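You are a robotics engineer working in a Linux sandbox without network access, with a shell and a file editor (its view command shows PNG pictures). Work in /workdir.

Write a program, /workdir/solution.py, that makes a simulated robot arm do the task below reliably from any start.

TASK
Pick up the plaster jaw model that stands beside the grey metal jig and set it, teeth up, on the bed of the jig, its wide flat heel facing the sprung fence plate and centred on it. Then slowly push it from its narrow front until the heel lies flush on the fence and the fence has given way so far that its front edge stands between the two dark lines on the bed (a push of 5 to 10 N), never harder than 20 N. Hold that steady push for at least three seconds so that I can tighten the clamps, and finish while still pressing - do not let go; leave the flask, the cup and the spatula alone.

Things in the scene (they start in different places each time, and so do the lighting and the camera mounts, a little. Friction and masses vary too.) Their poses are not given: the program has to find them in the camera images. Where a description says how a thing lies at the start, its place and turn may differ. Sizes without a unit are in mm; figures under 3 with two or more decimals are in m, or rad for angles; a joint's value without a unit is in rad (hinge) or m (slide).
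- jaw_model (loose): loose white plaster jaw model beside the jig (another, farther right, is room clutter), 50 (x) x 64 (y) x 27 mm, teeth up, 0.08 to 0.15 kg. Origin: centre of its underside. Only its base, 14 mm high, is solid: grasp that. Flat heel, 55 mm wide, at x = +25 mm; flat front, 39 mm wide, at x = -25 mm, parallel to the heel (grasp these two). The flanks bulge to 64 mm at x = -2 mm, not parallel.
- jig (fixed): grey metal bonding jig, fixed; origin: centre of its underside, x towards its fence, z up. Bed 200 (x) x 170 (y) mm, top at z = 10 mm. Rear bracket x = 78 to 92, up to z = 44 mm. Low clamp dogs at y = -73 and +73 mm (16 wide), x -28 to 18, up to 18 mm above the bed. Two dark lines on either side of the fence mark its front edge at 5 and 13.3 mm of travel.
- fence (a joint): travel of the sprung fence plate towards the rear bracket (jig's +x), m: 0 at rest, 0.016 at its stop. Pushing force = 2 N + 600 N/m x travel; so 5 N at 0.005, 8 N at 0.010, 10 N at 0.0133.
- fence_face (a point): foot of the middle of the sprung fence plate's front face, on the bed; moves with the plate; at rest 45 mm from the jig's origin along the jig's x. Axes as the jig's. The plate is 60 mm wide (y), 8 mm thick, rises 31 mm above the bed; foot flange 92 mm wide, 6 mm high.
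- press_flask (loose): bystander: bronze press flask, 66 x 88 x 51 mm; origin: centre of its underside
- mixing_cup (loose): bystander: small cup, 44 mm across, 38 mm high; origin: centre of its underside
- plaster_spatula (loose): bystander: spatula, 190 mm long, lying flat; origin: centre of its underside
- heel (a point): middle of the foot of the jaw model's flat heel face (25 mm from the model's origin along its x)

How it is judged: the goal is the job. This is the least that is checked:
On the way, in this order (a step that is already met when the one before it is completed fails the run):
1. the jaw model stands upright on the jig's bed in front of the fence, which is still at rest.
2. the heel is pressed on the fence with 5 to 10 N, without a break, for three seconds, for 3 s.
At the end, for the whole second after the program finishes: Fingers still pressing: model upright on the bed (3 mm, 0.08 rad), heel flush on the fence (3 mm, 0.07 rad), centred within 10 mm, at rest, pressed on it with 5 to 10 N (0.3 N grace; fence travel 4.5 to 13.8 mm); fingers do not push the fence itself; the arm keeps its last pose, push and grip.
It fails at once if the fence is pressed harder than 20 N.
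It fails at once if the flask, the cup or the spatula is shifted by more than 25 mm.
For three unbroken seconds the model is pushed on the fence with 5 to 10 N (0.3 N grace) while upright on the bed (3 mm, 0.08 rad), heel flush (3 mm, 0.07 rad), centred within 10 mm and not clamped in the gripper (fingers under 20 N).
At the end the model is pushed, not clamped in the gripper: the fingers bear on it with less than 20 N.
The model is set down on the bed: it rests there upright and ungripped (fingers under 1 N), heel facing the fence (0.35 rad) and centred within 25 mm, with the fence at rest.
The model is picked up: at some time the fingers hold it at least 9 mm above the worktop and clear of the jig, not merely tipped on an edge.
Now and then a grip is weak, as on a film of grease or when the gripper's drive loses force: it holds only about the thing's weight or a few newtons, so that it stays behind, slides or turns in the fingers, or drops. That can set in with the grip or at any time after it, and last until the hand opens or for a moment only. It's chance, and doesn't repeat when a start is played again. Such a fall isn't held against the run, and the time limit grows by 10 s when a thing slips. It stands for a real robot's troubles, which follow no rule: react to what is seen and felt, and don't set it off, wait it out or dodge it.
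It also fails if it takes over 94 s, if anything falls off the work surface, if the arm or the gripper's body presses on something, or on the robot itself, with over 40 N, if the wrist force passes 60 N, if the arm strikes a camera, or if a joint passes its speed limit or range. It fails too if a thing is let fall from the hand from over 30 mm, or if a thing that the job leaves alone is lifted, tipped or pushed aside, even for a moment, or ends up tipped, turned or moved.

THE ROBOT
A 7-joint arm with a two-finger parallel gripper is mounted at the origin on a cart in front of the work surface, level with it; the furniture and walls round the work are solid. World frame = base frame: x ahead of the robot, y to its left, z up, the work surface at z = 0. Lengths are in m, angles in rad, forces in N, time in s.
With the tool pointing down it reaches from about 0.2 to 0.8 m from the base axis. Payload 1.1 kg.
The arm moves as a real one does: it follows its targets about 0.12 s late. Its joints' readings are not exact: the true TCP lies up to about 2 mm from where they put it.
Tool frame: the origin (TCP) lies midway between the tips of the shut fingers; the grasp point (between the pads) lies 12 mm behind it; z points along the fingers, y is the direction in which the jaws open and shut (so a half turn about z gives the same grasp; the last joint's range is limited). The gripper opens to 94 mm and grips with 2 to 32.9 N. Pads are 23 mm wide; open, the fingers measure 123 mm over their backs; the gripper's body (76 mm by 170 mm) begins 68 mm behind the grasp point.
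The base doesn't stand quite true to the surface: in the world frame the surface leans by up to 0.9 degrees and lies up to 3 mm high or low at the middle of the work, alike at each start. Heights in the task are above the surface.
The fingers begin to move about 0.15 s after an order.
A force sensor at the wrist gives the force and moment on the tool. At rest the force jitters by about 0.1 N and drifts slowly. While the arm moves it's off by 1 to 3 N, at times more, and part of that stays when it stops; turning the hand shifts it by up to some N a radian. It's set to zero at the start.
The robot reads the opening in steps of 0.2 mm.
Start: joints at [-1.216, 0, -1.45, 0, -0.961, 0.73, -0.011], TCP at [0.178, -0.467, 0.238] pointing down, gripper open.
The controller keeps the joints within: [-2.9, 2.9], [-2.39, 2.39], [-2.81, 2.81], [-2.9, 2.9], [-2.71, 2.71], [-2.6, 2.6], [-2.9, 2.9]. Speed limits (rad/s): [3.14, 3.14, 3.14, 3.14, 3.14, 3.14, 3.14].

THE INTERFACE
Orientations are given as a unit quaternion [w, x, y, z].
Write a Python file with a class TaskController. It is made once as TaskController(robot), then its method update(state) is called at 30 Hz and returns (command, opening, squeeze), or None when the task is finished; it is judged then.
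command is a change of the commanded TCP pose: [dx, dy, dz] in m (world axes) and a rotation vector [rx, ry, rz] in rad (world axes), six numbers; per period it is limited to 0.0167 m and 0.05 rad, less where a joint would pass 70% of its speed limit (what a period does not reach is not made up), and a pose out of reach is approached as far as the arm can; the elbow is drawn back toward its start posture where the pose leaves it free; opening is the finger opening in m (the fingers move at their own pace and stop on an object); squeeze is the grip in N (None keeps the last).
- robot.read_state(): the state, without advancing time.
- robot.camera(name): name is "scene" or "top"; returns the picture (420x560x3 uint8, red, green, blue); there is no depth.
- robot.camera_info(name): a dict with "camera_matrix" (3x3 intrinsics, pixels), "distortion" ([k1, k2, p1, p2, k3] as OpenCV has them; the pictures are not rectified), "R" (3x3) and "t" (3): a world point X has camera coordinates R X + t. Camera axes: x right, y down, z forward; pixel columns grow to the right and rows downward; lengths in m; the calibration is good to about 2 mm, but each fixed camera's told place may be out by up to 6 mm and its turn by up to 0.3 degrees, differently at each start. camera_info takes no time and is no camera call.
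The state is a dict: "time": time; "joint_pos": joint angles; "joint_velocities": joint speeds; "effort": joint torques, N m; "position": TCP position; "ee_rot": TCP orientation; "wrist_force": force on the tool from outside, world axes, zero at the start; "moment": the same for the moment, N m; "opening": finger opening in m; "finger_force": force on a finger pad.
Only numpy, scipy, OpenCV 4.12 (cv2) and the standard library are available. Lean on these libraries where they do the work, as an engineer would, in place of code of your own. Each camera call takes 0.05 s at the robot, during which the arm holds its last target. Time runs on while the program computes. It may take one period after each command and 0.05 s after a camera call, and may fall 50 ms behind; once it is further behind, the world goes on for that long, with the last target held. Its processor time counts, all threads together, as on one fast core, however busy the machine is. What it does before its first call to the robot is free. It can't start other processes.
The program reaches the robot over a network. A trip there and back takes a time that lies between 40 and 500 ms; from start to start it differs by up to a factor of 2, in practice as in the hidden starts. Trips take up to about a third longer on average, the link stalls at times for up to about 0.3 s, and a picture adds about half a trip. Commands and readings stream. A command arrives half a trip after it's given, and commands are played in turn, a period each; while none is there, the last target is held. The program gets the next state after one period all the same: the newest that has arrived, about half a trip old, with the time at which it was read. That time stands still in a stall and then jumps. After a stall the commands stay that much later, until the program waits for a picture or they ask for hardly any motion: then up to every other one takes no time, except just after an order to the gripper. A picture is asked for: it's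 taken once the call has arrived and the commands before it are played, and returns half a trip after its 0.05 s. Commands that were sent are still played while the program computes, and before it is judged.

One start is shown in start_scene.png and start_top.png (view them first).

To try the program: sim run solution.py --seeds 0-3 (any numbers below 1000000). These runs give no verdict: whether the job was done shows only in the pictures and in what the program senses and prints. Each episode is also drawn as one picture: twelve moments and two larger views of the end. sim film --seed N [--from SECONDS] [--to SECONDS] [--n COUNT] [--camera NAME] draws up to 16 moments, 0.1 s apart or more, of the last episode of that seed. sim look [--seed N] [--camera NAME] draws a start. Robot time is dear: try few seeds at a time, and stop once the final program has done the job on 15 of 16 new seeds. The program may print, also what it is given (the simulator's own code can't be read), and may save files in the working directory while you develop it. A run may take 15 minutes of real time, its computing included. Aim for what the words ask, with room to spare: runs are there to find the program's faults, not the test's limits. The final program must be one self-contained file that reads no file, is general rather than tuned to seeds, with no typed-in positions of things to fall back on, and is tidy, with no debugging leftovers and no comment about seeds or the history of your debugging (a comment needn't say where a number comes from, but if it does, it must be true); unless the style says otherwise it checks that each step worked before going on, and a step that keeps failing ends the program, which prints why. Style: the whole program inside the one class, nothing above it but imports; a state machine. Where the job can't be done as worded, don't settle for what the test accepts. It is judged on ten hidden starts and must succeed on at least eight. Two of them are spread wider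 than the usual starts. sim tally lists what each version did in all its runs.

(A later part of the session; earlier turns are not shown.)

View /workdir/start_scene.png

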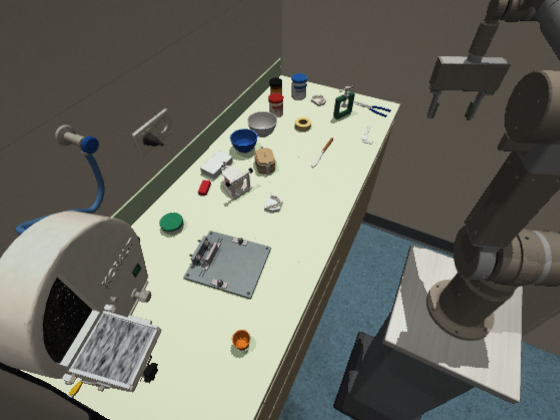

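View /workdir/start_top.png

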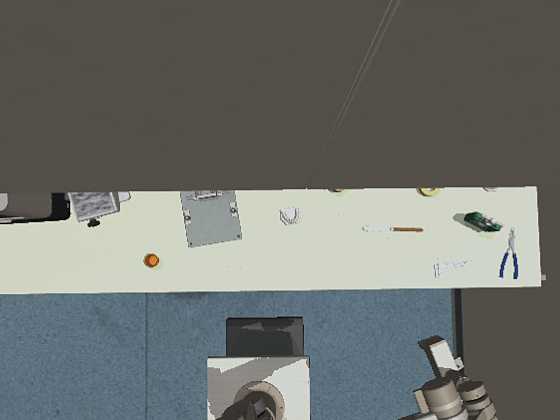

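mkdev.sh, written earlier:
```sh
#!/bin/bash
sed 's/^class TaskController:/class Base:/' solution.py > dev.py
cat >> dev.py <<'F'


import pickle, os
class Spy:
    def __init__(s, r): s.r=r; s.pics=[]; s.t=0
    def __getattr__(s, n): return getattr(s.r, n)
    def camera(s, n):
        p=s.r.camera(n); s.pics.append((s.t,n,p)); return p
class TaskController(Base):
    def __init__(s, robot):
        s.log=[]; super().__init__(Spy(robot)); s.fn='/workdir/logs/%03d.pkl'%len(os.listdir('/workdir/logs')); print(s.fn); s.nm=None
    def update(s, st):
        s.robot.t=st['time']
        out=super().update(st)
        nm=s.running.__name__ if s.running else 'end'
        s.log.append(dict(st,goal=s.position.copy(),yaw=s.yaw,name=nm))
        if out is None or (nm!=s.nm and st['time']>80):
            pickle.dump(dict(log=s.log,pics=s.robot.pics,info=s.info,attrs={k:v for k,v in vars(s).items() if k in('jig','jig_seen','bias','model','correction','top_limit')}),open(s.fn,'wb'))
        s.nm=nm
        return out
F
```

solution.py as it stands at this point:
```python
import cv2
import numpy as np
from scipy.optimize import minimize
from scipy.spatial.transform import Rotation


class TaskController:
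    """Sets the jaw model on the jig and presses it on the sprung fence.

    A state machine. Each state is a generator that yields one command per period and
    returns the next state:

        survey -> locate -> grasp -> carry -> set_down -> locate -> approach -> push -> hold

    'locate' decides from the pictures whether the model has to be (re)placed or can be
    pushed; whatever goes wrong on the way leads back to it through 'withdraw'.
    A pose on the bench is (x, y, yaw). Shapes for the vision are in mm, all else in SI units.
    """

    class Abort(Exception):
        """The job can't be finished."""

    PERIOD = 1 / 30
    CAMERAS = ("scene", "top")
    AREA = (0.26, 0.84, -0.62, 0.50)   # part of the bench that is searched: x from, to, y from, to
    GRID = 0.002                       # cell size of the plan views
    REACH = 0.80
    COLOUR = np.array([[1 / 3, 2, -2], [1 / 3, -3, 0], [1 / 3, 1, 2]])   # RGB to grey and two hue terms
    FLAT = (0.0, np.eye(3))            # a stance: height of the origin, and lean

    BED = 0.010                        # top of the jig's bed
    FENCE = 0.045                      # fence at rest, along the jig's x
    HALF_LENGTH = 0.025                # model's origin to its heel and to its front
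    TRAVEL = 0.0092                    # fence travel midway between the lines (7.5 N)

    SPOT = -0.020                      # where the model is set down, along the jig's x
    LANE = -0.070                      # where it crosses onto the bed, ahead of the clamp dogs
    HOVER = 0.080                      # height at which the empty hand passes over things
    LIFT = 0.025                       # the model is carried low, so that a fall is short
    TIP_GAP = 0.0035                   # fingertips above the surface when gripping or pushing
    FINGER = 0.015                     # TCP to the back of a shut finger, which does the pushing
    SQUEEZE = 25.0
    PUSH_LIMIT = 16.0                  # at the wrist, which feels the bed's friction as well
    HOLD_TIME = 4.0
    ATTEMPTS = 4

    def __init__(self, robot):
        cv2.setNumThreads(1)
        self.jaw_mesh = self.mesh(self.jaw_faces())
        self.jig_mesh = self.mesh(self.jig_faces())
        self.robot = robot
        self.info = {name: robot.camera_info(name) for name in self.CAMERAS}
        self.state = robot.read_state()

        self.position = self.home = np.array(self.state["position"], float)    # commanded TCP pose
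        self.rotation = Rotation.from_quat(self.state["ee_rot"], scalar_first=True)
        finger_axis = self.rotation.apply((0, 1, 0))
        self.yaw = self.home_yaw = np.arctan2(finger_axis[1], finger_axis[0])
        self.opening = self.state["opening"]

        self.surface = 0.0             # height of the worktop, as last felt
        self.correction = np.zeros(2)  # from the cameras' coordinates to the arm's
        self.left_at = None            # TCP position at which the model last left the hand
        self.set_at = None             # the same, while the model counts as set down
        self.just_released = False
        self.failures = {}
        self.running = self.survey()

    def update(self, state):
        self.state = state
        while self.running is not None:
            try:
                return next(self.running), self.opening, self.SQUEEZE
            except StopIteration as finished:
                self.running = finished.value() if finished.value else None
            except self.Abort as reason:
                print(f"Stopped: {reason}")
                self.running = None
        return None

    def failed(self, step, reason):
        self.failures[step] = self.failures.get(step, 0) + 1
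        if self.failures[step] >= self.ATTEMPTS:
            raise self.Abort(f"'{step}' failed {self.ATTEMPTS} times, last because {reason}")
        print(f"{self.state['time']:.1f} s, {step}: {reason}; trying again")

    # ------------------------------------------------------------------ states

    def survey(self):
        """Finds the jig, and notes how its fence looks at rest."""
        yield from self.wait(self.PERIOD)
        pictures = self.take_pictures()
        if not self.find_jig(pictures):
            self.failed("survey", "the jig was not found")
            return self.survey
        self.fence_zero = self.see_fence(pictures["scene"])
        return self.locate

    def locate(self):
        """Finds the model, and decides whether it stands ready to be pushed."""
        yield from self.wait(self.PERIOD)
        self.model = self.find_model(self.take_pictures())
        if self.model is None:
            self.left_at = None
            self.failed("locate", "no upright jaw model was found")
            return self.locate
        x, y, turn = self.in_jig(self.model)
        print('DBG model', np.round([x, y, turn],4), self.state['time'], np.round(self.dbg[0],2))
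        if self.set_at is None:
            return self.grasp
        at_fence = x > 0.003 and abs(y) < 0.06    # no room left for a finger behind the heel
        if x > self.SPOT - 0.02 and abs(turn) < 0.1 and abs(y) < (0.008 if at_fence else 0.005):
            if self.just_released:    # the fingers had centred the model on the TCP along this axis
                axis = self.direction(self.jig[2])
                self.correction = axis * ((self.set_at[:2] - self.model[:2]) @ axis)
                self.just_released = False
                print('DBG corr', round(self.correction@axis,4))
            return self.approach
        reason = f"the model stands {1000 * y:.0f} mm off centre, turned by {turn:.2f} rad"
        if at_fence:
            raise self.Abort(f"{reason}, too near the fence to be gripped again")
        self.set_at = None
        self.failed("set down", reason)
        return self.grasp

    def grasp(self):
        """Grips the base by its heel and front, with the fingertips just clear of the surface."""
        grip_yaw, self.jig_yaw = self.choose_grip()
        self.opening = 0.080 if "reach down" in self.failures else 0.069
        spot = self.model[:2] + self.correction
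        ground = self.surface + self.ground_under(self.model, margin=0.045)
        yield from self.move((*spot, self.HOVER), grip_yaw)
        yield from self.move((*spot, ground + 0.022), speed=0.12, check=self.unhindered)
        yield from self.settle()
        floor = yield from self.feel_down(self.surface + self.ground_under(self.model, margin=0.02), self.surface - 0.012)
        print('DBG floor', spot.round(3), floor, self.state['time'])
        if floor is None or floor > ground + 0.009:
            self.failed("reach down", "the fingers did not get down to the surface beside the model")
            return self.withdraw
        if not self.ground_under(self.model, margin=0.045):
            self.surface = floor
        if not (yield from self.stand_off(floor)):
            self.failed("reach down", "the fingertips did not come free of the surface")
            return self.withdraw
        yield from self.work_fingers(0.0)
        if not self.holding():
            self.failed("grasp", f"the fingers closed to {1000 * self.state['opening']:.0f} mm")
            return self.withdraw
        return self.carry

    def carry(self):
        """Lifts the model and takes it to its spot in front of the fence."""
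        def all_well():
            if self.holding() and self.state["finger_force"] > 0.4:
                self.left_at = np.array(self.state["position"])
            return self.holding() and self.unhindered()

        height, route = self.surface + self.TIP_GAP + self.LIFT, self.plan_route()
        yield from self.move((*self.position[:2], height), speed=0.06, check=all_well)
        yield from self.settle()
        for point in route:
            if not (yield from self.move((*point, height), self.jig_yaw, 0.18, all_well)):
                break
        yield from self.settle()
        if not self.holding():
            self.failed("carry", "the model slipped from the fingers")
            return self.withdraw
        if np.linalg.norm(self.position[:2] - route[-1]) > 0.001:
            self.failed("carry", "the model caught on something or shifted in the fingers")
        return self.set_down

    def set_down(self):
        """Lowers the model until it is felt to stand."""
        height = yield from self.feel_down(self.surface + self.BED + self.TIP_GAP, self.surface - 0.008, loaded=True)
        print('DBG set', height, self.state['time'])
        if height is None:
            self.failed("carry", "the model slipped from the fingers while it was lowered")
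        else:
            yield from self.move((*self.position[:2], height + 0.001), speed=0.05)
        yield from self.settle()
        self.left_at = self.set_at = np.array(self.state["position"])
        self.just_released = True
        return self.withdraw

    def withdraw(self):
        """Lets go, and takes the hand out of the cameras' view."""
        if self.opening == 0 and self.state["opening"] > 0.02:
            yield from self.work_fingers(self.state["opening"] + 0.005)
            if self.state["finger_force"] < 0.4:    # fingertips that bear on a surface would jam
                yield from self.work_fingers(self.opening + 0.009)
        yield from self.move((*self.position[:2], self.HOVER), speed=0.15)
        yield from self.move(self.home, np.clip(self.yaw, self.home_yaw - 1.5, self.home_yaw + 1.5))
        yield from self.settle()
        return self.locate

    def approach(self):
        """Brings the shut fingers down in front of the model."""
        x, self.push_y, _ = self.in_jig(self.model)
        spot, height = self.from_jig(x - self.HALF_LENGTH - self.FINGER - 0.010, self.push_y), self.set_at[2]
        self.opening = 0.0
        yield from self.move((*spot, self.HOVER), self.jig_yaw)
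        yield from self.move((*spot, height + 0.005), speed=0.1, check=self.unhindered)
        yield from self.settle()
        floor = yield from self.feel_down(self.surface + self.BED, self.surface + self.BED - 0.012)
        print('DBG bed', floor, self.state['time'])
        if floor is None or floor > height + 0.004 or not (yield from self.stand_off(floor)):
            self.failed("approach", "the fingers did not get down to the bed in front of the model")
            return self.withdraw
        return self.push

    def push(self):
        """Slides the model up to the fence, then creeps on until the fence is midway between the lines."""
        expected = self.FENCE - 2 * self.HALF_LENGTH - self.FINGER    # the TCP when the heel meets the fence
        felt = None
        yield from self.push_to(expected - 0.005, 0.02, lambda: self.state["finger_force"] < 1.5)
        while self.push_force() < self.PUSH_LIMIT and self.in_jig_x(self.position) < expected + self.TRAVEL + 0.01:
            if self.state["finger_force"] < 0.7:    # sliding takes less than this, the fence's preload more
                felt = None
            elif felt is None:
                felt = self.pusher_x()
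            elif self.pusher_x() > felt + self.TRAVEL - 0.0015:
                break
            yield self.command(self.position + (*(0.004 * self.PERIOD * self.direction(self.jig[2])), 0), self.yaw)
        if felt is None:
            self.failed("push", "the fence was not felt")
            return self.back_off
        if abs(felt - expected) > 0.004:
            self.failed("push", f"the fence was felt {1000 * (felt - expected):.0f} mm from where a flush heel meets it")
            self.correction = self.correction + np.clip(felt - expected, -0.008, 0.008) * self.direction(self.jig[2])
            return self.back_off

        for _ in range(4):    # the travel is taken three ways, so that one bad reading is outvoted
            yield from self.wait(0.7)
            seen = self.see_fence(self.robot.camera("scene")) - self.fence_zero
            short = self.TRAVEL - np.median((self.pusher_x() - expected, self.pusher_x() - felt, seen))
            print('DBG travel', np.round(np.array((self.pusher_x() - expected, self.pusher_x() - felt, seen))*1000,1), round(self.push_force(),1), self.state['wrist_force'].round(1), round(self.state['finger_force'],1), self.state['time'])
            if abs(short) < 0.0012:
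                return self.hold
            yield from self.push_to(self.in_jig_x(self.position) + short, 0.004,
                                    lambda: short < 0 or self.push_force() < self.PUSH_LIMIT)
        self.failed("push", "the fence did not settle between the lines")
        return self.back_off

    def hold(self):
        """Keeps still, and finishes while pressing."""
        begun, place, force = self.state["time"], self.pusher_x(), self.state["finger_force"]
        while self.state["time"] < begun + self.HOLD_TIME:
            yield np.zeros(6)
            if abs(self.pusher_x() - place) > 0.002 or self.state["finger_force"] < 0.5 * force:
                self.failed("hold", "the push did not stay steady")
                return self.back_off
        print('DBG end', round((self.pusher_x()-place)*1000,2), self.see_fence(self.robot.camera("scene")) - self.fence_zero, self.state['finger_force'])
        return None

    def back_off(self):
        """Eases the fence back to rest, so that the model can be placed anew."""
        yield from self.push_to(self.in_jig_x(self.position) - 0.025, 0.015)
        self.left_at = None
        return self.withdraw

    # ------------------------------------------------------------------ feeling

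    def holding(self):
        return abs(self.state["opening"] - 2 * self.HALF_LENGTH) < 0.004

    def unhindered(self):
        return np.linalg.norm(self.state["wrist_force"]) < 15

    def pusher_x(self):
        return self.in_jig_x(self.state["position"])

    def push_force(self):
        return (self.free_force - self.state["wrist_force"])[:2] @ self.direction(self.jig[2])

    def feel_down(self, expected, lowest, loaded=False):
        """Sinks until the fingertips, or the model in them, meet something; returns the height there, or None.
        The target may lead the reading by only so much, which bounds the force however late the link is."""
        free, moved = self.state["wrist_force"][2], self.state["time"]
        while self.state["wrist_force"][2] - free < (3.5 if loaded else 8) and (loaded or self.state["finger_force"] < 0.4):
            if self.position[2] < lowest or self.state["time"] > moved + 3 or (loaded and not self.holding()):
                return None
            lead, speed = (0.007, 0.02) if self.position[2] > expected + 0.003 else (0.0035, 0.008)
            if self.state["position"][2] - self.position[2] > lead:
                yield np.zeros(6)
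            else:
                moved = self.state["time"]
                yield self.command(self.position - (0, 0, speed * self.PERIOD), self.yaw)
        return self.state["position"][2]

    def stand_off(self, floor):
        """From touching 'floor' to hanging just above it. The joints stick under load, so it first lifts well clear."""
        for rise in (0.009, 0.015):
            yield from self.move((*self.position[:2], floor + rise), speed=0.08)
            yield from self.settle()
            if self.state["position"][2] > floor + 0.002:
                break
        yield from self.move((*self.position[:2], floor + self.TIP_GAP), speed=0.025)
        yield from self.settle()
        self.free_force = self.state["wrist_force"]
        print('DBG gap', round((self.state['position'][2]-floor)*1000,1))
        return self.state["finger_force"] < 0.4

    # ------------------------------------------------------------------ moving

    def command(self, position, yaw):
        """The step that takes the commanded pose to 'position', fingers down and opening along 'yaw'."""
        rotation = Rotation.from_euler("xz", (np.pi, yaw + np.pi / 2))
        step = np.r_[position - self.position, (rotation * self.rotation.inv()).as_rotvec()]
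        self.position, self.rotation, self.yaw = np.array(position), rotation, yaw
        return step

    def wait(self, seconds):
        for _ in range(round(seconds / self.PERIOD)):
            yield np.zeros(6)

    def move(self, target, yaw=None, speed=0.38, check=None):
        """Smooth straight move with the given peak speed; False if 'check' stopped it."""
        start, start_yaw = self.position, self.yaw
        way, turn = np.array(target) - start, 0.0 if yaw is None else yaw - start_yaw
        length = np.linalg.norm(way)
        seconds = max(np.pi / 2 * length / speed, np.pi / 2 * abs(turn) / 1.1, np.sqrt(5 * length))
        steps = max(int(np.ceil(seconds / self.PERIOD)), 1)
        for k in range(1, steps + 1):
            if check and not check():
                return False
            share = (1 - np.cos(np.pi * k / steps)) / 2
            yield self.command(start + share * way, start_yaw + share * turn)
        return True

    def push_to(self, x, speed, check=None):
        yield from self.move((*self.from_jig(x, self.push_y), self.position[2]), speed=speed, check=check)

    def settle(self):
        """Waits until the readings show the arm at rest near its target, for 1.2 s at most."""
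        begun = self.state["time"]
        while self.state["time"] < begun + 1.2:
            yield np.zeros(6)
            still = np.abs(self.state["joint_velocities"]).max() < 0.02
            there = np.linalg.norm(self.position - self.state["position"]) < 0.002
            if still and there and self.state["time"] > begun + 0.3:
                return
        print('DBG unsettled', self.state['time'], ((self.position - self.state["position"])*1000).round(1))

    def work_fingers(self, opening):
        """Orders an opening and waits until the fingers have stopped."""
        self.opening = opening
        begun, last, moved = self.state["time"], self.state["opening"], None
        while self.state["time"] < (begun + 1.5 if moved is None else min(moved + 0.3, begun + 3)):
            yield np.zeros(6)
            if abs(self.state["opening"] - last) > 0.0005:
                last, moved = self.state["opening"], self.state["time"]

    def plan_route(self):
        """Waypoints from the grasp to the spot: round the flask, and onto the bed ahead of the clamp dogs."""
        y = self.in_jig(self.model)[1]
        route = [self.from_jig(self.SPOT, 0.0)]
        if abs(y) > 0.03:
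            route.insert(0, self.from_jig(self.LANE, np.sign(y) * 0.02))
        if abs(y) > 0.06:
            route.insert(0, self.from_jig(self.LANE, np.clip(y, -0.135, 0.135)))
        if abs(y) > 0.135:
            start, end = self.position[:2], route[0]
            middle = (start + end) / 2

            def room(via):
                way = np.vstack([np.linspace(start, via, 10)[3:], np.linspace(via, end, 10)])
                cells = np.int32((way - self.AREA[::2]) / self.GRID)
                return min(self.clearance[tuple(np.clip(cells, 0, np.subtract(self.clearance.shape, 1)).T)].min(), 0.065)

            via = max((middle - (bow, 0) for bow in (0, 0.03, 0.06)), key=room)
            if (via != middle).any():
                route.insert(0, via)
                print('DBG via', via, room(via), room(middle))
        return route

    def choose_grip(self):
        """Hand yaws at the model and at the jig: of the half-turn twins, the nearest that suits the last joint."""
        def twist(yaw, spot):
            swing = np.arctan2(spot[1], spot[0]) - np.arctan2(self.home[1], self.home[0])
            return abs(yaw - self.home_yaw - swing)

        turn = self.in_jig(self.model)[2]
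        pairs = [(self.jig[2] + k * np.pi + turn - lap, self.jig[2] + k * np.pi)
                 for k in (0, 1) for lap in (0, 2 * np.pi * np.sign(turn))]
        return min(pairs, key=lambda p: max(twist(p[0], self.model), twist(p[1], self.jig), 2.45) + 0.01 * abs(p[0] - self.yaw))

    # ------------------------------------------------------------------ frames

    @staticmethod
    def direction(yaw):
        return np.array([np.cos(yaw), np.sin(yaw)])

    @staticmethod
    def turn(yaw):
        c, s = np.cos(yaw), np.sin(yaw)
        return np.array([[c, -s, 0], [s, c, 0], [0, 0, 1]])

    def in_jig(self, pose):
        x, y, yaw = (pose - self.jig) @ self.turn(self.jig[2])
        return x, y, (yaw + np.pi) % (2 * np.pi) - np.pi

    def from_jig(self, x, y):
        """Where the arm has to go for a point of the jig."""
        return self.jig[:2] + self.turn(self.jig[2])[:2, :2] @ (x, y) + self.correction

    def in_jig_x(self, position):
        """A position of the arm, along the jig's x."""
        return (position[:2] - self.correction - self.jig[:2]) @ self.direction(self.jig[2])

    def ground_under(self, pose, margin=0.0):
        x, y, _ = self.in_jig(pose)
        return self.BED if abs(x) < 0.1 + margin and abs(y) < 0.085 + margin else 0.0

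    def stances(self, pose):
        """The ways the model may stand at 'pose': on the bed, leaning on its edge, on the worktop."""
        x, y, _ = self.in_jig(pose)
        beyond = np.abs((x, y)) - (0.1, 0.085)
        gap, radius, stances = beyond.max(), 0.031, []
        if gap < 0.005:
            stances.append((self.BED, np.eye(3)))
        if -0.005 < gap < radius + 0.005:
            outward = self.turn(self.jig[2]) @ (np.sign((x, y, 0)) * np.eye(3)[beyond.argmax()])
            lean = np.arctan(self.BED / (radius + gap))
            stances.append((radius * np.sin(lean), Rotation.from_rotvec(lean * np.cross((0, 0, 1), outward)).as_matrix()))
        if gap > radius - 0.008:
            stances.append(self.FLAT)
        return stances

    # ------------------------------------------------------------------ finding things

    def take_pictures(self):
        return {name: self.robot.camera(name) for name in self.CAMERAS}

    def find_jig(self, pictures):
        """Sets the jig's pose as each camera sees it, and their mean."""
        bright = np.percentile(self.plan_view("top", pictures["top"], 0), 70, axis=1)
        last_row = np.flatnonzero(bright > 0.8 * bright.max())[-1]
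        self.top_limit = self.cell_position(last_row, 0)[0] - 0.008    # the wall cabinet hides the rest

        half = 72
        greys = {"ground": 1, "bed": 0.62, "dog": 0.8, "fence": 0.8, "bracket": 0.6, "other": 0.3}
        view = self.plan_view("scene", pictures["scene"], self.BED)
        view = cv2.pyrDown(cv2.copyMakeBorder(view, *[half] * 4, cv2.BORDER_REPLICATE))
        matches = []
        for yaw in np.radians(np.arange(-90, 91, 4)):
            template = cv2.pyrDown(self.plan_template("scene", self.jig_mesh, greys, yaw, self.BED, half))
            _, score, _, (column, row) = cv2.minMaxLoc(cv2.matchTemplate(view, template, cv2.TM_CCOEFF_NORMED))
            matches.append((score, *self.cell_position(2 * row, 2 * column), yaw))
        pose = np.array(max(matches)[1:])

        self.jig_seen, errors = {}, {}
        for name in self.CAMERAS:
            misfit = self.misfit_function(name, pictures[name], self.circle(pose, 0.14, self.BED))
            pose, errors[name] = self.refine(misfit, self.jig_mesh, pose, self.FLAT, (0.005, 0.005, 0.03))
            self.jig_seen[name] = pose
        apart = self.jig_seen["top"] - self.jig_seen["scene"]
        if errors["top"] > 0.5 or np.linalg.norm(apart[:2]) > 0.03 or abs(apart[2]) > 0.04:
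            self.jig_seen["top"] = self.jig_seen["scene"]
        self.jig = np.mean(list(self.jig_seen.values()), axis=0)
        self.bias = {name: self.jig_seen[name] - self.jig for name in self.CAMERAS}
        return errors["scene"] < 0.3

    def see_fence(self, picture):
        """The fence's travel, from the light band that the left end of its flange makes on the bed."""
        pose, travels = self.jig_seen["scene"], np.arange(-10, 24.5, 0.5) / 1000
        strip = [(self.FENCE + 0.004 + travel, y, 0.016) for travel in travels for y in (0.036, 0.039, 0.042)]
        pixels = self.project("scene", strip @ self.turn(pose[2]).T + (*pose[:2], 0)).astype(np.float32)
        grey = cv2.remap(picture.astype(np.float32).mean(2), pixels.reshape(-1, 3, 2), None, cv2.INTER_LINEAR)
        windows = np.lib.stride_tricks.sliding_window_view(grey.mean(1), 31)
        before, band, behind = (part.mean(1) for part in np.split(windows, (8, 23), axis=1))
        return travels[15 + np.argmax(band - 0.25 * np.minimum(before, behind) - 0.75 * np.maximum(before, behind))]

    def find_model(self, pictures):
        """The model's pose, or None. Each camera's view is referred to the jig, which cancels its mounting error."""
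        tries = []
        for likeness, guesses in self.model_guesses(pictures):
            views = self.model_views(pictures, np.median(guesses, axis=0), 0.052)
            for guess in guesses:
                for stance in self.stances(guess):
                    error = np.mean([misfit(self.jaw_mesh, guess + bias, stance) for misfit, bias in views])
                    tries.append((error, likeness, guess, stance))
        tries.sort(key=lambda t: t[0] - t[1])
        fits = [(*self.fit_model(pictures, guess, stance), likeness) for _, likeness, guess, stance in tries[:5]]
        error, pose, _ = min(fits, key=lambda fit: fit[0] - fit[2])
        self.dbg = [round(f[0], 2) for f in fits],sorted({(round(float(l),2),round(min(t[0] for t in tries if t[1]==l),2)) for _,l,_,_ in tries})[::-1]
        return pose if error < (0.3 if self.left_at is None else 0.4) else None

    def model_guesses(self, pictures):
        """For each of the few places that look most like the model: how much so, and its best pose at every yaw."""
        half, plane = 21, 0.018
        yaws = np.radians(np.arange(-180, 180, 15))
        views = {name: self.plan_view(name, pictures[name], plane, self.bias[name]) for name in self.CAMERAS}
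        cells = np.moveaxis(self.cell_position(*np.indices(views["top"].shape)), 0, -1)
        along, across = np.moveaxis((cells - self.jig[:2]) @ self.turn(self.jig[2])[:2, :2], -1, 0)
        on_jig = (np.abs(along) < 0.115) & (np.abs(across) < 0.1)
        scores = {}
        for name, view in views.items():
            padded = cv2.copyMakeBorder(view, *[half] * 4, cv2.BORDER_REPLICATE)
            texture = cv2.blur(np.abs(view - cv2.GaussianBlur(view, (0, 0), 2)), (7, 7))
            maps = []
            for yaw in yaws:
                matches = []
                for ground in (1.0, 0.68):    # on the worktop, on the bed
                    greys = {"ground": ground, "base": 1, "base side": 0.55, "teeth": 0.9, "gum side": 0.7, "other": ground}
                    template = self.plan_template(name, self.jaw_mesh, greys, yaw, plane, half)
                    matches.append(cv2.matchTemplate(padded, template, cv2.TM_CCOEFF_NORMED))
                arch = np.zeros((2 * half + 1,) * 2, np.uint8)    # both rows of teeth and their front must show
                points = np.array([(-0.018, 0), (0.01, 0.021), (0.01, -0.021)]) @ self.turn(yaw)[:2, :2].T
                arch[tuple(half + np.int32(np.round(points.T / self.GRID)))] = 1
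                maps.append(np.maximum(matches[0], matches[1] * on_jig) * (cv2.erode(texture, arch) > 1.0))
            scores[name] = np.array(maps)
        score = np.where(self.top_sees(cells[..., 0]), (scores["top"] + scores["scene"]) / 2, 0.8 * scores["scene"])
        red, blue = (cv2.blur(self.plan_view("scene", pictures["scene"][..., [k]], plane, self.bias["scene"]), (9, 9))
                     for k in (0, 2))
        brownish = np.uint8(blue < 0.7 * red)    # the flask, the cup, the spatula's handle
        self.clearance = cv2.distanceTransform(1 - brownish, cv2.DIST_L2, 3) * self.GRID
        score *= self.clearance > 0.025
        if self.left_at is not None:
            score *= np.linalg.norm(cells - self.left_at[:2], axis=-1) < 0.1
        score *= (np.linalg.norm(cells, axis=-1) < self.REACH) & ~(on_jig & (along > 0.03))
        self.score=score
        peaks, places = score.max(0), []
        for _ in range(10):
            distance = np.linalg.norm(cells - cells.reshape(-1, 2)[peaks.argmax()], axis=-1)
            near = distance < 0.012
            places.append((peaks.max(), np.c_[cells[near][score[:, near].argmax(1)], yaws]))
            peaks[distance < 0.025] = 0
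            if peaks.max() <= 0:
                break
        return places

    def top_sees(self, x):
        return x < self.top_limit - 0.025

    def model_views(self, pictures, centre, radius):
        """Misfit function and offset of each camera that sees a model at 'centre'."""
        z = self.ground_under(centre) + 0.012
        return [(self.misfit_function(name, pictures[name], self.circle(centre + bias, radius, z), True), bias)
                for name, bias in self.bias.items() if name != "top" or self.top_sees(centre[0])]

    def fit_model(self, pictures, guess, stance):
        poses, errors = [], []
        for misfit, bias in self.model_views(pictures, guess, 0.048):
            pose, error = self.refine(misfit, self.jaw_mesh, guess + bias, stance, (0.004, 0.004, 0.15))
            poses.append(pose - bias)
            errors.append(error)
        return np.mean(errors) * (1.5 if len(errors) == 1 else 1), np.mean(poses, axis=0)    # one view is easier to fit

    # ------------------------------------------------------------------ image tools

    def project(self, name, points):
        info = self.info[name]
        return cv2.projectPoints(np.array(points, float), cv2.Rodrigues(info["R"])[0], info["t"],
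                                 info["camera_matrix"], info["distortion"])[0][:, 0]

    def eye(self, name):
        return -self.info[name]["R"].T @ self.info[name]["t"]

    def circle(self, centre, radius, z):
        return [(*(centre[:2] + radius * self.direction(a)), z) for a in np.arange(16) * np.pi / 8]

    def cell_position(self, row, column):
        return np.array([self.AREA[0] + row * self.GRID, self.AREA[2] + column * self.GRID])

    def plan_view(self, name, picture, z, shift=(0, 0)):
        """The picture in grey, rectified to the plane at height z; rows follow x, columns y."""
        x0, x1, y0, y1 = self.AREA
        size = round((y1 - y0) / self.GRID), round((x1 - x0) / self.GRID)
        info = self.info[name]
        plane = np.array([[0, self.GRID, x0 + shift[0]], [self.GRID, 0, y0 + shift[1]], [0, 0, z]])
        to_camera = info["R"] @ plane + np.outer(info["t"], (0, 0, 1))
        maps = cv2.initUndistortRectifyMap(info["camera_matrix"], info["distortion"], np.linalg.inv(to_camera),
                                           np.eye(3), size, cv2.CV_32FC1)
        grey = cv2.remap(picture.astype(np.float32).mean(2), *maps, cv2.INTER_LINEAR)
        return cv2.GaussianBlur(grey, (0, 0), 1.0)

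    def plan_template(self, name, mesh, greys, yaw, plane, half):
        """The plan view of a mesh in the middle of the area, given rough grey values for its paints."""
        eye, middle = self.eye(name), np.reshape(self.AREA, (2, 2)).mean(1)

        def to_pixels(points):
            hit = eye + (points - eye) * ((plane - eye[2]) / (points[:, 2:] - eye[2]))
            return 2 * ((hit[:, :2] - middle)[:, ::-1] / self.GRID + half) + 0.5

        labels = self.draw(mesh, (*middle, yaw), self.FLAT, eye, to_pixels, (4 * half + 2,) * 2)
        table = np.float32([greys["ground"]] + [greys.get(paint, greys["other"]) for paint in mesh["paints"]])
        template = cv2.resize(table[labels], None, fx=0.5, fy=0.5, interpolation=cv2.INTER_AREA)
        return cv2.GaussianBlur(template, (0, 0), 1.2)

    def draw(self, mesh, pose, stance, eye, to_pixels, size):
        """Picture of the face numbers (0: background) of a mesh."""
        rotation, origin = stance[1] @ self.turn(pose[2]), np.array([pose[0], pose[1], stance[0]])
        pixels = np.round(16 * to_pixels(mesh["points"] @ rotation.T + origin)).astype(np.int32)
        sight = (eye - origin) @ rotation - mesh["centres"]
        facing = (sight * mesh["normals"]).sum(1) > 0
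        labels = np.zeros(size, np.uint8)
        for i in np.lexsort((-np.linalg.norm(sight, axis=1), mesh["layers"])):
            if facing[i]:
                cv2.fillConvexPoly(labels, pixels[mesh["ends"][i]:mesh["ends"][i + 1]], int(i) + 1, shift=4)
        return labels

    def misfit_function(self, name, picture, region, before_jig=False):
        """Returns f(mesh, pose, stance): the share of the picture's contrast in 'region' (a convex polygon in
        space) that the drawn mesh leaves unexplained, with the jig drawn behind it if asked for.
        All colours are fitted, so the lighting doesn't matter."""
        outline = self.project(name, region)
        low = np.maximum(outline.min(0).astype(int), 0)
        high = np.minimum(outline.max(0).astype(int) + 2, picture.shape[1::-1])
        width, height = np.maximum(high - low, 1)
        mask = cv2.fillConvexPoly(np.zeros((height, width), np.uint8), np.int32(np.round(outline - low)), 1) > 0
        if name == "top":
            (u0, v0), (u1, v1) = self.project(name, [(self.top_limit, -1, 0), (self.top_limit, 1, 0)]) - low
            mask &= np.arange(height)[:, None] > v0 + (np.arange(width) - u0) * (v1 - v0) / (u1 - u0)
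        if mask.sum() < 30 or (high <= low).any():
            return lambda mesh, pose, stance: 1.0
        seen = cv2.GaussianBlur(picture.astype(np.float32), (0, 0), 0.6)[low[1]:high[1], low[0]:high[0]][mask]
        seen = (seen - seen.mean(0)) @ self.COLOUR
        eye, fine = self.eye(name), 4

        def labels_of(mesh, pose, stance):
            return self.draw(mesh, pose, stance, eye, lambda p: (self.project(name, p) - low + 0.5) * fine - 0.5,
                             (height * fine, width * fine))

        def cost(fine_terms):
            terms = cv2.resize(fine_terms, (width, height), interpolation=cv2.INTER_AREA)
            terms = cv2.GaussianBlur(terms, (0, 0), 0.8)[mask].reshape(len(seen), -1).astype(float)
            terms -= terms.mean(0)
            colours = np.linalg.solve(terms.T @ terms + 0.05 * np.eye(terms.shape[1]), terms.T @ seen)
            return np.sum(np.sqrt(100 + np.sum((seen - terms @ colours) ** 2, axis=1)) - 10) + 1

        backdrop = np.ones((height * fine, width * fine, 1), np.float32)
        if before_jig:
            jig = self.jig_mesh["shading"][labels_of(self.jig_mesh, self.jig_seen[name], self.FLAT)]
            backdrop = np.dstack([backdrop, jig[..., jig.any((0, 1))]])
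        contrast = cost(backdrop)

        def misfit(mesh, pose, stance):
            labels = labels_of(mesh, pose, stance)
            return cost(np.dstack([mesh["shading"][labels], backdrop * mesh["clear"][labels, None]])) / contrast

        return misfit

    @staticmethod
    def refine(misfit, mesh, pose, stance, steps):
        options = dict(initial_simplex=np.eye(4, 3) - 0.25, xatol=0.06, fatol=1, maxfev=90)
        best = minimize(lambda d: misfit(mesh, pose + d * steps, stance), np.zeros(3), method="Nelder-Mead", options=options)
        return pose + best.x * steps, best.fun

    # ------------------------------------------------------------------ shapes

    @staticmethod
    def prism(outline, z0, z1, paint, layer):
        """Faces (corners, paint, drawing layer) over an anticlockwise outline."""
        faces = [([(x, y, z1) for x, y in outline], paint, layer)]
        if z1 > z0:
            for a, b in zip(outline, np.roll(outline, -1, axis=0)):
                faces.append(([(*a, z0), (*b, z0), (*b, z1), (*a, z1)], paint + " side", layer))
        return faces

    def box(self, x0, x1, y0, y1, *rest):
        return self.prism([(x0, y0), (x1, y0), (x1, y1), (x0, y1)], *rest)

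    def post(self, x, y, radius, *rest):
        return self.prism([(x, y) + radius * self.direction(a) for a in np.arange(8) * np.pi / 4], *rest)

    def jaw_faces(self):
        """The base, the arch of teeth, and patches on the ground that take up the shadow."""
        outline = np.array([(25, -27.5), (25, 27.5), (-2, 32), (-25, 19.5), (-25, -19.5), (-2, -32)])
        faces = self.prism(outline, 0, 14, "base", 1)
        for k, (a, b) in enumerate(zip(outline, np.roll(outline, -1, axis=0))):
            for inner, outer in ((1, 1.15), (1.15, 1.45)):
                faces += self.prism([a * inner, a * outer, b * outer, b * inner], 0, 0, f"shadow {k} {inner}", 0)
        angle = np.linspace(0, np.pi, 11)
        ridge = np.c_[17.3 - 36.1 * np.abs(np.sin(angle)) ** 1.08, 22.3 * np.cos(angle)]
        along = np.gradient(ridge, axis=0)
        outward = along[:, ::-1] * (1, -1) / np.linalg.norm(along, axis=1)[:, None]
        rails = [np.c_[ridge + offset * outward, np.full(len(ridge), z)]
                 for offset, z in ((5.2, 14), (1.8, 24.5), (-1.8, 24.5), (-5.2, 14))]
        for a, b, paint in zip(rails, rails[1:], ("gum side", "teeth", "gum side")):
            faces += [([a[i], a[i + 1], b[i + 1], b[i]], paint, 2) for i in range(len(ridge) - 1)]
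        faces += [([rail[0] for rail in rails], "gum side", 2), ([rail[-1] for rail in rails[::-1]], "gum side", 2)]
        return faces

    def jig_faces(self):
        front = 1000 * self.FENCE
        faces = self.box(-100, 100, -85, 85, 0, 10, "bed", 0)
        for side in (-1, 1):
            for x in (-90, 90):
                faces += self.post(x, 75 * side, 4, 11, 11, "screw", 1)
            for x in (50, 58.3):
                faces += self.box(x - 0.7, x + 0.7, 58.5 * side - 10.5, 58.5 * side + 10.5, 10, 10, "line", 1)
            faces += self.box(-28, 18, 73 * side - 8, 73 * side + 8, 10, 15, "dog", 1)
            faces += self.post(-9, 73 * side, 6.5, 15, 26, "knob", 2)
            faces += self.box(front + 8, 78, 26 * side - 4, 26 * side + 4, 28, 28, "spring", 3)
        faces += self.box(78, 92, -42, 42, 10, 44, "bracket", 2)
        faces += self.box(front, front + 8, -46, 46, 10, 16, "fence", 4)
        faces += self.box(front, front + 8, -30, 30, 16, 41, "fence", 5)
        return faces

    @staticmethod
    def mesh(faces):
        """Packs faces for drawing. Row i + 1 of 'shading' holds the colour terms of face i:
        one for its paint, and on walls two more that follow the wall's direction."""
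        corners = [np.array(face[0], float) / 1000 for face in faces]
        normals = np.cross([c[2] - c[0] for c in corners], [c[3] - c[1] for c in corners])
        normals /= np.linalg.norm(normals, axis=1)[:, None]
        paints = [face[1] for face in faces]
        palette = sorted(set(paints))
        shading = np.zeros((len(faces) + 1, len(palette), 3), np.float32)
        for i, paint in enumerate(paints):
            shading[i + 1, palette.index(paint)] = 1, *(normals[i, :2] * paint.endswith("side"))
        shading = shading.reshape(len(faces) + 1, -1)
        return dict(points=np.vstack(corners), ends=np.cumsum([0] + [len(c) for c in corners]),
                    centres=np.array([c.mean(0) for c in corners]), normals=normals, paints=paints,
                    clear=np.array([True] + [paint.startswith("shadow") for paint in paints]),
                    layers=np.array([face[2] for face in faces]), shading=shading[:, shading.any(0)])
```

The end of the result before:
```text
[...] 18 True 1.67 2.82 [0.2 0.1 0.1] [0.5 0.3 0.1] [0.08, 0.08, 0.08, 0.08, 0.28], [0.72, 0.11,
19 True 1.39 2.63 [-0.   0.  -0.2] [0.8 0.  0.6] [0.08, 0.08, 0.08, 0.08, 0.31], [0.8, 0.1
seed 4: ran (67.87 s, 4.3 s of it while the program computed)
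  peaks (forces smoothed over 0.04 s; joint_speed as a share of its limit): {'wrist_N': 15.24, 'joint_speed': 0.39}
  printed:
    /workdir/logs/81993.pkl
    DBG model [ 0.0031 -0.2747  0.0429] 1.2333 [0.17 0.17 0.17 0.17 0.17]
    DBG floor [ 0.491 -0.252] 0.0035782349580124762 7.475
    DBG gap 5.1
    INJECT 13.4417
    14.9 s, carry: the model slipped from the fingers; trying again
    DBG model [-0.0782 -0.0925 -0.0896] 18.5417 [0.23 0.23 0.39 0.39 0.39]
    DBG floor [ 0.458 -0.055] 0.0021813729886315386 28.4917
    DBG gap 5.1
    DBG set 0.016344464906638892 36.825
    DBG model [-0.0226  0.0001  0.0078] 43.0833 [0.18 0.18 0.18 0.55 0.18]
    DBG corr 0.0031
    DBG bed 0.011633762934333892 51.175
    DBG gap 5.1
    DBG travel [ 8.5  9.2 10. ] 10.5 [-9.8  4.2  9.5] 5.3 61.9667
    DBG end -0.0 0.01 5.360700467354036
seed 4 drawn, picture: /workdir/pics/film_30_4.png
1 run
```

```bash
cd /workdir; cp solution.py v_dbg.py; python3 - <<'E'
import re
s=open('solution.py').read()
s=''.join(l for l in s.splitlines(True) if "'DBG" not in l and 'self.dbg' not in l and 'self.score=' not in l)
def rep(a,b):
    global s
    assert s.count(a)==1,a
    s=s.replace(a,b)
rep('''            short = self.TRAVEL - np.median((self.pusher_x() - expected, self.pusher_x() - felt, seen))
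            if abs(short) < 0.0012:
''','''            travels = np.array((self.pusher_x() - expected, self.pusher_x() - felt, seen))
            short = self.TRAVEL - np.median(travels)
            if abs(short) < 0.0012:
                print(f"Fence travel by geometry, touch and camera: {np.round(1000 * travels, 1)} mm; "
                      f"{self.push_force():.1f} N at the wrist")
''')
rep('''                return self.back_off
        return None
''','''                return self.back_off
        print(f"Held steady for {self.HOLD_TIME:.0f} s and still pressing")
        return None
''')
rep('''            return self.approach
''','''            print(f"The model stands on the bed, {1000 * y:.1f} mm off centre and turned by {turn:.3f} rad")
            return self.approach
''')
open('solution.py','w').write(s)
E
sed -n 1,420p solution.py; python3 -m pyflakes solution.py; awk 'length>120{print FILENAME": "FNR": "length}' solution.py
./mkdev.sh; sed 's/^class TaskController(Base):/class Dev(Base):/' dev.py > drop.py; cat >> drop.py <<'F'
class TaskController(Dev):
    n=0
    def update(s, st):
        out=super().update(st)
        if s.nm=='approach' and s.n==0: s.n=1; s.correction=s.correction+0.006*s.direction(s.jig[2])
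        if out and s.nm in('carry','set_down') and not s.failures: return out[0],out[1],2.0
        return out
F
sim run drop.py --seeds 16
```

```text
import cv2
import numpy as np
from scipy.optimize import minimize
from scipy.spatial.transform import Rotation


class TaskController:
    """Sets the jaw model on the jig and presses it on the sprung fence.

    A state machine. Each state is a generator that yields one command per period and
    returns the next state:

        survey -> locate -> grasp -> carry -> set_down -> locate -> approach -> push -> hold

    'locate' decides from the pictures whether the model has to be (re)placed or can be
    pushed; whatever goes wrong on the way leads back to it through 'withdraw'.
    A pose on the bench is (x, y, yaw). Shapes for the vision are in mm, all else in SI units.
    """

    class Abort(Exception):
        """The job can't be finished."""

    PERIOD = 1 / 30
    CAMERAS = ("scene", "top")
    AREA = (0.26, 0.84, -0.62, 0.50)   # part of the bench that is searched: x from, to, y from, to
    GRID = 0.002                       # cell size of the plan views
    REACH = 0.80
    COLOUR = np.array([[1 / 3, 2, -2], [1 / 3, -3, 0], [1 / 3, 1, 2]])   # RGB to grey and two hue terms
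    FLAT = (0.0, np.eye(3))            # a stance: height of the origin, and lean

    BED = 0.010                        # top of the jig's bed
    FENCE = 0.045                      # fence at rest, along the jig's x
    HALF_LENGTH = 0.025                # model's origin to its heel and to its front
    TRAVEL = 0.0092                    # fence travel midway between the lines (7.5 N)

    SPOT = -0.020                      # where the model is set down, along the jig's x
    LANE = -0.070                      # where it crosses onto the bed, ahead of the clamp dogs
    HOVER = 0.080                      # height at which the empty hand passes over things
    LIFT = 0.025                       # the model is carried low, so that a fall is short
    TIP_GAP = 0.0035                   # fingertips above the surface when gripping or pushing
    FINGER = 0.015                     # TCP to the back of a shut finger, which does the pushing
    SQUEEZE = 25.0
    PUSH_LIMIT = 16.0                  # at the wrist, which feels the bed's friction as well
    HOLD_TIME = 4.0
    ATTEMPTS = 4

    def __init__(self, robot):
        cv2.setNumThreads(1)
        self.jaw_mesh = self.mesh(self.jaw_faces())
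        self.jig_mesh = self.mesh(self.jig_faces())
        self.robot = robot
        self.info = {name: robot.camera_info(name) for name in self.CAMERAS}
        self.state = robot.read_state()

        self.position = self.home = np.array(self.state["position"], float)    # commanded TCP pose
        self.rotation = Rotation.from_quat(self.state["ee_rot"], scalar_first=True)
        finger_axis = self.rotation.apply((0, 1, 0))
        self.yaw = self.home_yaw = np.arctan2(finger_axis[1], finger_axis[0])
        self.opening = self.state["opening"]

        self.surface = 0.0             # height of the worktop, as last felt
        self.correction = np.zeros(2)  # from the cameras' coordinates to the arm's
        self.left_at = None            # TCP position at which the model last left the hand
        self.set_at = None             # the same, while the model counts as set down
        self.just_released = False
        self.failures = {}
        self.running = self.survey()

    def update(self, state):
        self.state = state
        while self.running is not None:
            try:
                return next(self.running), self.opening, self.SQUEEZE
            except StopIteration as finished:
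                self.running = finished.value() if finished.value else None
            except self.Abort as reason:
                print(f"Stopped: {reason}")
                self.running = None
        return None

    def failed(self, step, reason):
        self.failures[step] = self.failures.get(step, 0) + 1
        if self.failures[step] >= self.ATTEMPTS:
            raise self.Abort(f"'{step}' failed {self.ATTEMPTS} times, last because {reason}")
        print(f"{self.state['time']:.1f} s, {step}: {reason}; trying again")

    # ------------------------------------------------------------------ states

    def survey(self):
        """Finds the jig, and notes how its fence looks at rest."""
        yield from self.wait(self.PERIOD)
        pictures = self.take_pictures()
        if not self.find_jig(pictures):
            self.failed("survey", "the jig was not found")
            return self.survey
        self.fence_zero = self.see_fence(pictures["scene"])
        return self.locate

    def locate(self):
        """Finds the model, and decides whether it stands ready to be pushed."""
        yield from self.wait(self.PERIOD)
        self.model = self.find_model(self.take_pictures())
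        if self.model is None:
            self.left_at = None
            self.failed("locate", "no upright jaw model was found")
            return self.locate
        x, y, turn = self.in_jig(self.model)
        if self.set_at is None:
            return self.grasp
        at_fence = x > 0.003 and abs(y) < 0.06    # no room left for a finger behind the heel
        if x > self.SPOT - 0.02 and abs(turn) < 0.1 and abs(y) < (0.008 if at_fence else 0.005):
            if self.just_released:    # the fingers had centred the model on the TCP along this axis
                axis = self.direction(self.jig[2])
                self.correction = axis * ((self.set_at[:2] - self.model[:2]) @ axis)
                self.just_released = False
            print(f"The model stands on the bed, {1000 * y:.1f} mm off centre and turned by {turn:.3f} rad")
            return self.approach
        reason = f"the model stands {1000 * y:.0f} mm off centre, turned by {turn:.2f} rad"
        if at_fence:
            raise self.Abort(f"{reason}, too near the fence to be gripped again")
        self.set_at = None
        self.failed("set down", reason)
        return self.grasp

    def grasp(self):
        """Grips the base by its heel and front, with the fingertips just clear of the surface."""
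        grip_yaw, self.jig_yaw = self.choose_grip()
        self.opening = 0.080 if "reach down" in self.failures else 0.069
        spot = self.model[:2] + self.correction
        ground = self.surface + self.ground_under(self.model, margin=0.045)
        yield from self.move((*spot, self.HOVER), grip_yaw)
        yield from self.move((*spot, ground + 0.022), speed=0.12, check=self.unhindered)
        yield from self.settle()
        floor = yield from self.feel_down(self.surface + self.ground_under(self.model, margin=0.02), self.surface - 0.012)
        if floor is None or floor > ground + 0.009:
            self.failed("reach down", "the fingers did not get down to the surface beside the model")
            return self.withdraw
        if not self.ground_under(self.model, margin=0.045):
            self.surface = floor
        if not (yield from self.stand_off(floor)):
            self.failed("reach down", "the fingertips did not come free of the surface")
            return self.withdraw
        yield from self.work_fingers(0.0)
        if not self.holding():
            self.failed("grasp", f"the fingers closed to {1000 * self.state['opening']:.0f} mm")
            return self.withdraw
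        return self.carry

    def carry(self):
        """Lifts the model and takes it to its spot in front of the fence."""
        def all_well():
            if self.holding() and self.state["finger_force"] > 0.4:
                self.left_at = np.array(self.state["position"])
            return self.holding() and self.unhindered()

        height, route = self.surface + self.TIP_GAP + self.LIFT, self.plan_route()
        yield from self.move((*self.position[:2], height), speed=0.06, check=all_well)
        yield from self.settle()
        for point in route:
            if not (yield from self.move((*point, height), self.jig_yaw, 0.18, all_well)):
                break
        yield from self.settle()
        if not self.holding():
            self.failed("carry", "the model slipped from the fingers")
            return self.withdraw
        if np.linalg.norm(self.position[:2] - route[-1]) > 0.001:
            self.failed("carry", "the model caught on something or shifted in the fingers")
        return self.set_down

    def set_down(self):
        """Lowers the model until it is felt to stand."""
        height = yield from self.feel_down(self.surface + self.BED + self.TIP_GAP, self.surface - 0.008, loaded=True)
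        if height is None:
            self.failed("carry", "the model slipped from the fingers while it was lowered")
        else:
            yield from self.move((*self.position[:2], height + 0.001), speed=0.05)
        yield from self.settle()
        self.left_at = self.set_at = np.array(self.state["position"])
        self.just_released = True
        return self.withdraw

    def withdraw(self):
        """Lets go, and takes the hand out of the cameras' view."""
        if self.opening == 0 and self.state["opening"] > 0.02:
            yield from self.work_fingers(self.state["opening"] + 0.005)
            if self.state["finger_force"] < 0.4:    # fingertips that bear on a surface would jam
                yield from self.work_fingers(self.opening + 0.009)
        yield from self.move((*self.position[:2], self.HOVER), speed=0.15)
        yield from self.move(self.home, np.clip(self.yaw, self.home_yaw - 1.5, self.home_yaw + 1.5))
        yield from self.settle()
        return self.locate

    def approach(self):
        """Brings the shut fingers down in front of the model."""
        x, self.push_y, _ = self.in_jig(self.model)
        spot, height = self.from_jig(x - self.HALF_LENGTH - self.FINGER - 0.010, self.push_y), self.set_at[2]
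        self.opening = 0.0
        yield from self.move((*spot, self.HOVER), self.jig_yaw)
        yield from self.move((*spot, height + 0.005), speed=0.1, check=self.unhindered)
        yield from self.settle()
        floor = yield from self.feel_down(self.surface + self.BED, self.surface + self.BED - 0.012)
        if floor is None or floor > height + 0.004 or not (yield from self.stand_off(floor)):
            self.failed("approach", "the fingers did not get down to the bed in front of the model")
            return self.withdraw
        return self.push

    def push(self):
        """Slides the model up to the fence, then creeps on until the fence is midway between the lines."""
        expected = self.FENCE - 2 * self.HALF_LENGTH - self.FINGER    # the TCP when the heel meets the fence
        felt = None
        yield from self.push_to(expected - 0.005, 0.02, lambda: self.state["finger_force"] < 1.5)
        while self.push_force() < self.PUSH_LIMIT and self.in_jig_x(self.position) < expected + self.TRAVEL + 0.01:
            if self.state["finger_force"] < 0.7:    # sliding takes less than this, the fence's preload more
                felt = None
            elif felt is None:
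                felt = self.pusher_x()
            elif self.pusher_x() > felt + self.TRAVEL - 0.0015:
                break
            yield self.command(self.position + (*(0.004 * self.PERIOD * self.direction(self.jig[2])), 0), self.yaw)
        if felt is None:
            self.failed("push", "the fence was not felt")
            return self.back_off
        if abs(felt - expected) > 0.004:
            self.failed("push", f"the fence was felt {1000 * (felt - expected):.0f} mm from where a flush heel meets it")
            self.correction = self.correction + np.clip(felt - expected, -0.008, 0.008) * self.direction(self.jig[2])
            return self.back_off

        for _ in range(4):    # the travel is taken three ways, so that one bad reading is outvoted
            yield from self.wait(0.7)
            seen = self.see_fence(self.robot.camera("scene")) - self.fence_zero
            travels = np.array((self.pusher_x() - expected, self.pusher_x() - felt, seen))
            short = self.TRAVEL - np.median(travels)
            if abs(short) < 0.0012:
                print(f"Fence travel by geometry, touch and camera: {np.round(1000 * travels, 1)} mm; "
                      f"{self.push_force():.1f} N at the wrist")
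                return self.hold
            yield from self.push_to(self.in_jig_x(self.position) + short, 0.004,
                                    lambda: short < 0 or self.push_force() < self.PUSH_LIMIT)
        self.failed("push", "the fence did not settle between the lines")
        return self.back_off

    def hold(self):
        """Keeps still, and finishes while pressing."""
        begun, place, force = self.state["time"], self.pusher_x(), self.state["finger_force"]
        while self.state["time"] < begun + self.HOLD_TIME:
            yield np.zeros(6)
            if abs(self.pusher_x() - place) > 0.002 or self.state["finger_force"] < 0.5 * force:
                self.failed("hold", "the push did not stay steady")
                return self.back_off
        print(f"Held steady for {self.HOLD_TIME:.0f} s and still pressing")
        return None

    def back_off(self):
        """Eases the fence back to rest, so that the model can be placed anew."""
        yield from self.push_to(self.in_jig_x(self.position) - 0.025, 0.015)
        self.left_at = None
        return self.withdraw

    # ------------------------------------------------------------------ feeling

    def holding(self):
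        return abs(self.state["opening"] - 2 * self.HALF_LENGTH) < 0.004

    def unhindered(self):
        return np.linalg.norm(self.state["wrist_force"]) < 15

    def pusher_x(self):
        return self.in_jig_x(self.state["position"])

    def push_force(self):
        return (self.free_force - self.state["wrist_force"])[:2] @ self.direction(self.jig[2])

    def feel_down(self, expected, lowest, loaded=False):
        """Sinks until the fingertips, or the model in them, meet something; returns the height there, or None.
        The target may lead the reading by only so much, which bounds the force however late the link is."""
        free, moved = self.state["wrist_force"][2], self.state["time"]
        while self.state["wrist_force"][2] - free < (3.5 if loaded else 8) and (loaded or self.state["finger_force"] < 0.4):
            if self.position[2] < lowest or self.state["time"] > moved + 3 or (loaded and not self.holding()):
                return None
            lead, speed = (0.007, 0.02) if self.position[2] > expected + 0.003 else (0.0035, 0.008)
            if self.state["position"][2] - self.position[2] > lead:
                yield np.zeros(6)
            else:
                moved = self.state["time"]
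                yield self.command(self.position - (0, 0, speed * self.PERIOD), self.yaw)
        return self.state["position"][2]

    def stand_off(self, floor):
        """From touching 'floor' to hanging just above it. The joints stick under load, so it first lifts well clear."""
        for rise in (0.009, 0.015):
            yield from self.move((*self.position[:2], floor + rise), speed=0.08)
            yield from self.settle()
            if self.state["position"][2] > floor + 0.002:
                break
        yield from self.move((*self.position[:2], floor + self.TIP_GAP), speed=0.025)
        yield from self.settle()
        self.free_force = self.state["wrist_force"]
        return self.state["finger_force"] < 0.4

    # ------------------------------------------------------------------ moving

    def command(self, position, yaw):
        """The step that takes the commanded pose to 'position', fingers down and opening along 'yaw'."""
        rotation = Rotation.from_euler("xz", (np.pi, yaw + np.pi / 2))
        step = np.r_[position - self.position, (rotation * self.rotation.inv()).as_rotvec()]
        self.position, self.rotation, self.yaw = np.array(position), rotation, yaw
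        return step

    def wait(self, seconds):
        for _ in range(round(seconds / self.PERIOD)):
            yield np.zeros(6)

    def move(self, target, yaw=None, speed=0.38, check=None):
        """Smooth straight move with the given peak speed; False if 'check' stopped it."""
        start, start_yaw = self.position, self.yaw
        way, turn = np.array(target) - start, 0.0 if yaw is None else yaw - start_yaw
        length = np.linalg.norm(way)
        seconds = max(np.pi / 2 * length / speed, np.pi / 2 * abs(turn) / 1.1, np.sqrt(5 * length))
        steps = max(int(np.ceil(seconds / self.PERIOD)), 1)
        for k in range(1, steps + 1):
            if check and not check():
                return False
            share = (1 - np.cos(np.pi * k / steps)) / 2
            yield self.command(start + share * way, start_yaw + share * turn)
        return True

    def push_to(self, x, speed, check=None):
        yield from self.move((*self.from_jig(x, self.push_y), self.position[2]), speed=speed, check=check)

    def settle(self):
        """Waits until the readings show the arm at rest near its target, for 1.2 s at most."""
        begun = self.state["time"]
        while self.state["time"] < begun + 1.2:
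            yield np.zeros(6)
            still = np.abs(self.state["joint_velocities"]).max() < 0.02
            there = np.linalg.norm(self.position - self.state["position"]) < 0.002
            if still and there and self.state["time"] > begun + 0.3:
                return

    def work_fingers(self, opening):
        """Orders an opening and waits until the fingers have stopped."""
        self.opening = opening
        begun, last, moved = self.state["time"], self.state["opening"], None
        while self.state["time"] < (begun + 1.5 if moved is None else min(moved + 0.3, begun + 3)):
            yield np.zeros(6)
            if abs(self.state["opening"] - last) > 0.0005:
                last, moved = self.state["opening"], self.state["time"]

    def plan_route(self):
        """Waypoints from the grasp to the spot: round the flask, and onto the bed ahead of the clamp dogs."""
        y = self.in_jig(self.model)[1]
        route = [self.from_jig(self.SPOT, 0.0)]
        if abs(y) > 0.03:
            route.insert(0, self.from_jig(self.LANE, np.sign(y) * 0.02))
        if abs(y) > 0.06:
            route.insert(0, self.from_jig(self.LANE, np.clip(y, -0.135, 0.135)))
        if abs(y) > 0.135:
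            start, end = self.position[:2], route[0]
            middle = (start + end) / 2

            def room(via):
                way = np.vstack([np.linspace(start, via, 10)[3:], np.linspace(via, end, 10)])
                cells = np.int32((way - self.AREA[::2]) / self.GRID)
                return min(self.clearance[tuple(np.clip(cells, 0, np.subtract(self.clearance.shape, 1)).T)].min(), 0.065)

            via = max((middle - (bow, 0) for bow in (0, 0.03, 0.06)), key=room)
            if (via != middle).any():
                route.insert(0, via)
        return route

    def choose_grip(self):
        """Hand yaws at the model and at the jig: of the half-turn twins, the nearest that suits the last joint."""
        def twist(yaw, spot):
            swing = np.arctan2(spot[1], spot[0]) - np.arctan2(self.home[1], self.home[0])
            return abs(yaw - self.home_yaw - swing)

        turn = self.in_jig(self.model)[2]
        pairs = [(self.jig[2] + k * np.pi + turn - lap, self.jig[2] + k * np.pi)
                 for k in (0, 1) for lap in (0, 2 * np.pi * np.sign(turn))]
        return min(pairs, key=lambda p: max(twist(p[0], self.model), twist(p[1], self.jig), 2.45) + 0.01 * abs(p[0] - self.yaw))

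    # ------------------------------------------------------------------ frames

    @staticmethod
    def direction(yaw):
        return np.array([np.cos(yaw), np.sin(yaw)])

    @staticmethod
    def turn(yaw):
        c, s = np.cos(yaw), np.sin(yaw)
        return np.array([[c, -s, 0], [s, c, 0], [0, 0, 1]])

    def in_jig(self, pose):
        x, y, yaw = (pose - self.jig) @ self.turn(self.jig[2])
        return x, y, (yaw + np.pi) % (2 * np.pi) - np.pi

    def from_jig(self, x, y):
        """Where the arm has to go for a point of the jig."""
        return self.jig[:2] + self.turn(self.jig[2])[:2, :2] @ (x, y) + self.correction

    def in_jig_x(self, position):
        """A position of the arm, along the jig's x."""
        return (position[:2] - self.correction - self.jig[:2]) @ self.direction(self.jig[2])

    def ground_under(self, pose, margin=0.0):
        x, y, _ = self.in_jig(pose)
        return self.BED if abs(x) < 0.1 + margin and abs(y) < 0.085 + margin else 0.0

    def stances(self, pose):
        """The ways the model may stand at 'pose': on the bed, leaning on its edge, on the worktop."""
        x, y, _ = self.in_jig(pose)
        beyond = np.abs((x, y)) - (0.1, 0.085)
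        gap, radius, stances = beyond.max(), 0.031, []
        if gap < 0.005:
            stances.append((self.BED, np.eye(3)))
        if -0.005 < gap < radius + 0.005:
            outward = self.turn(self.jig[2]) @ (np.sign((x, y, 0)) * np.eye(3)[beyond.argmax()])
            lean = np.arctan(self.BED / (radius + gap))
            stances.append((radius * np.sin(lean), Rotation.from_rotvec(lean * np.cross((0, 0, 1), outward)).as_matrix()))
        if gap > radius - 0.008:
solution.py: 134: 122
solution.py: 224: 121
solution.py: 277: 124
solution.py: 364: 121
solution.py: 380: 128
solution.py: 419: 122
solution.py: 498: 124
solution.py: 639: 125
seed 16: ran (64.84 s, 3.26 s of it while the program computed)
  peaks (forces smoothed over 0.04 s; joint_speed as a share of its limit): {'wrist_N': 14.58, 'joint_speed': 0.29}
  printed:
    /workdir/logs/24802.pkl
    The model stands on the bed, -2.5 mm off centre and turned by -0.001 rad
    38.9 s, push: the fence was felt -6 mm from where a flush heel meets it; trying again
    The model stands on the bed, -4.3 mm off centre and turned by 0.001 rad
    Fence travel by geometry, touch and camera: [8.7 8.7 8. ] mm; 9.1 N at the wrist
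    Held steady for 4 s and still pressing
seed 16 drawn, picture: /workdir/pics/film_31_16.png
1 run
```

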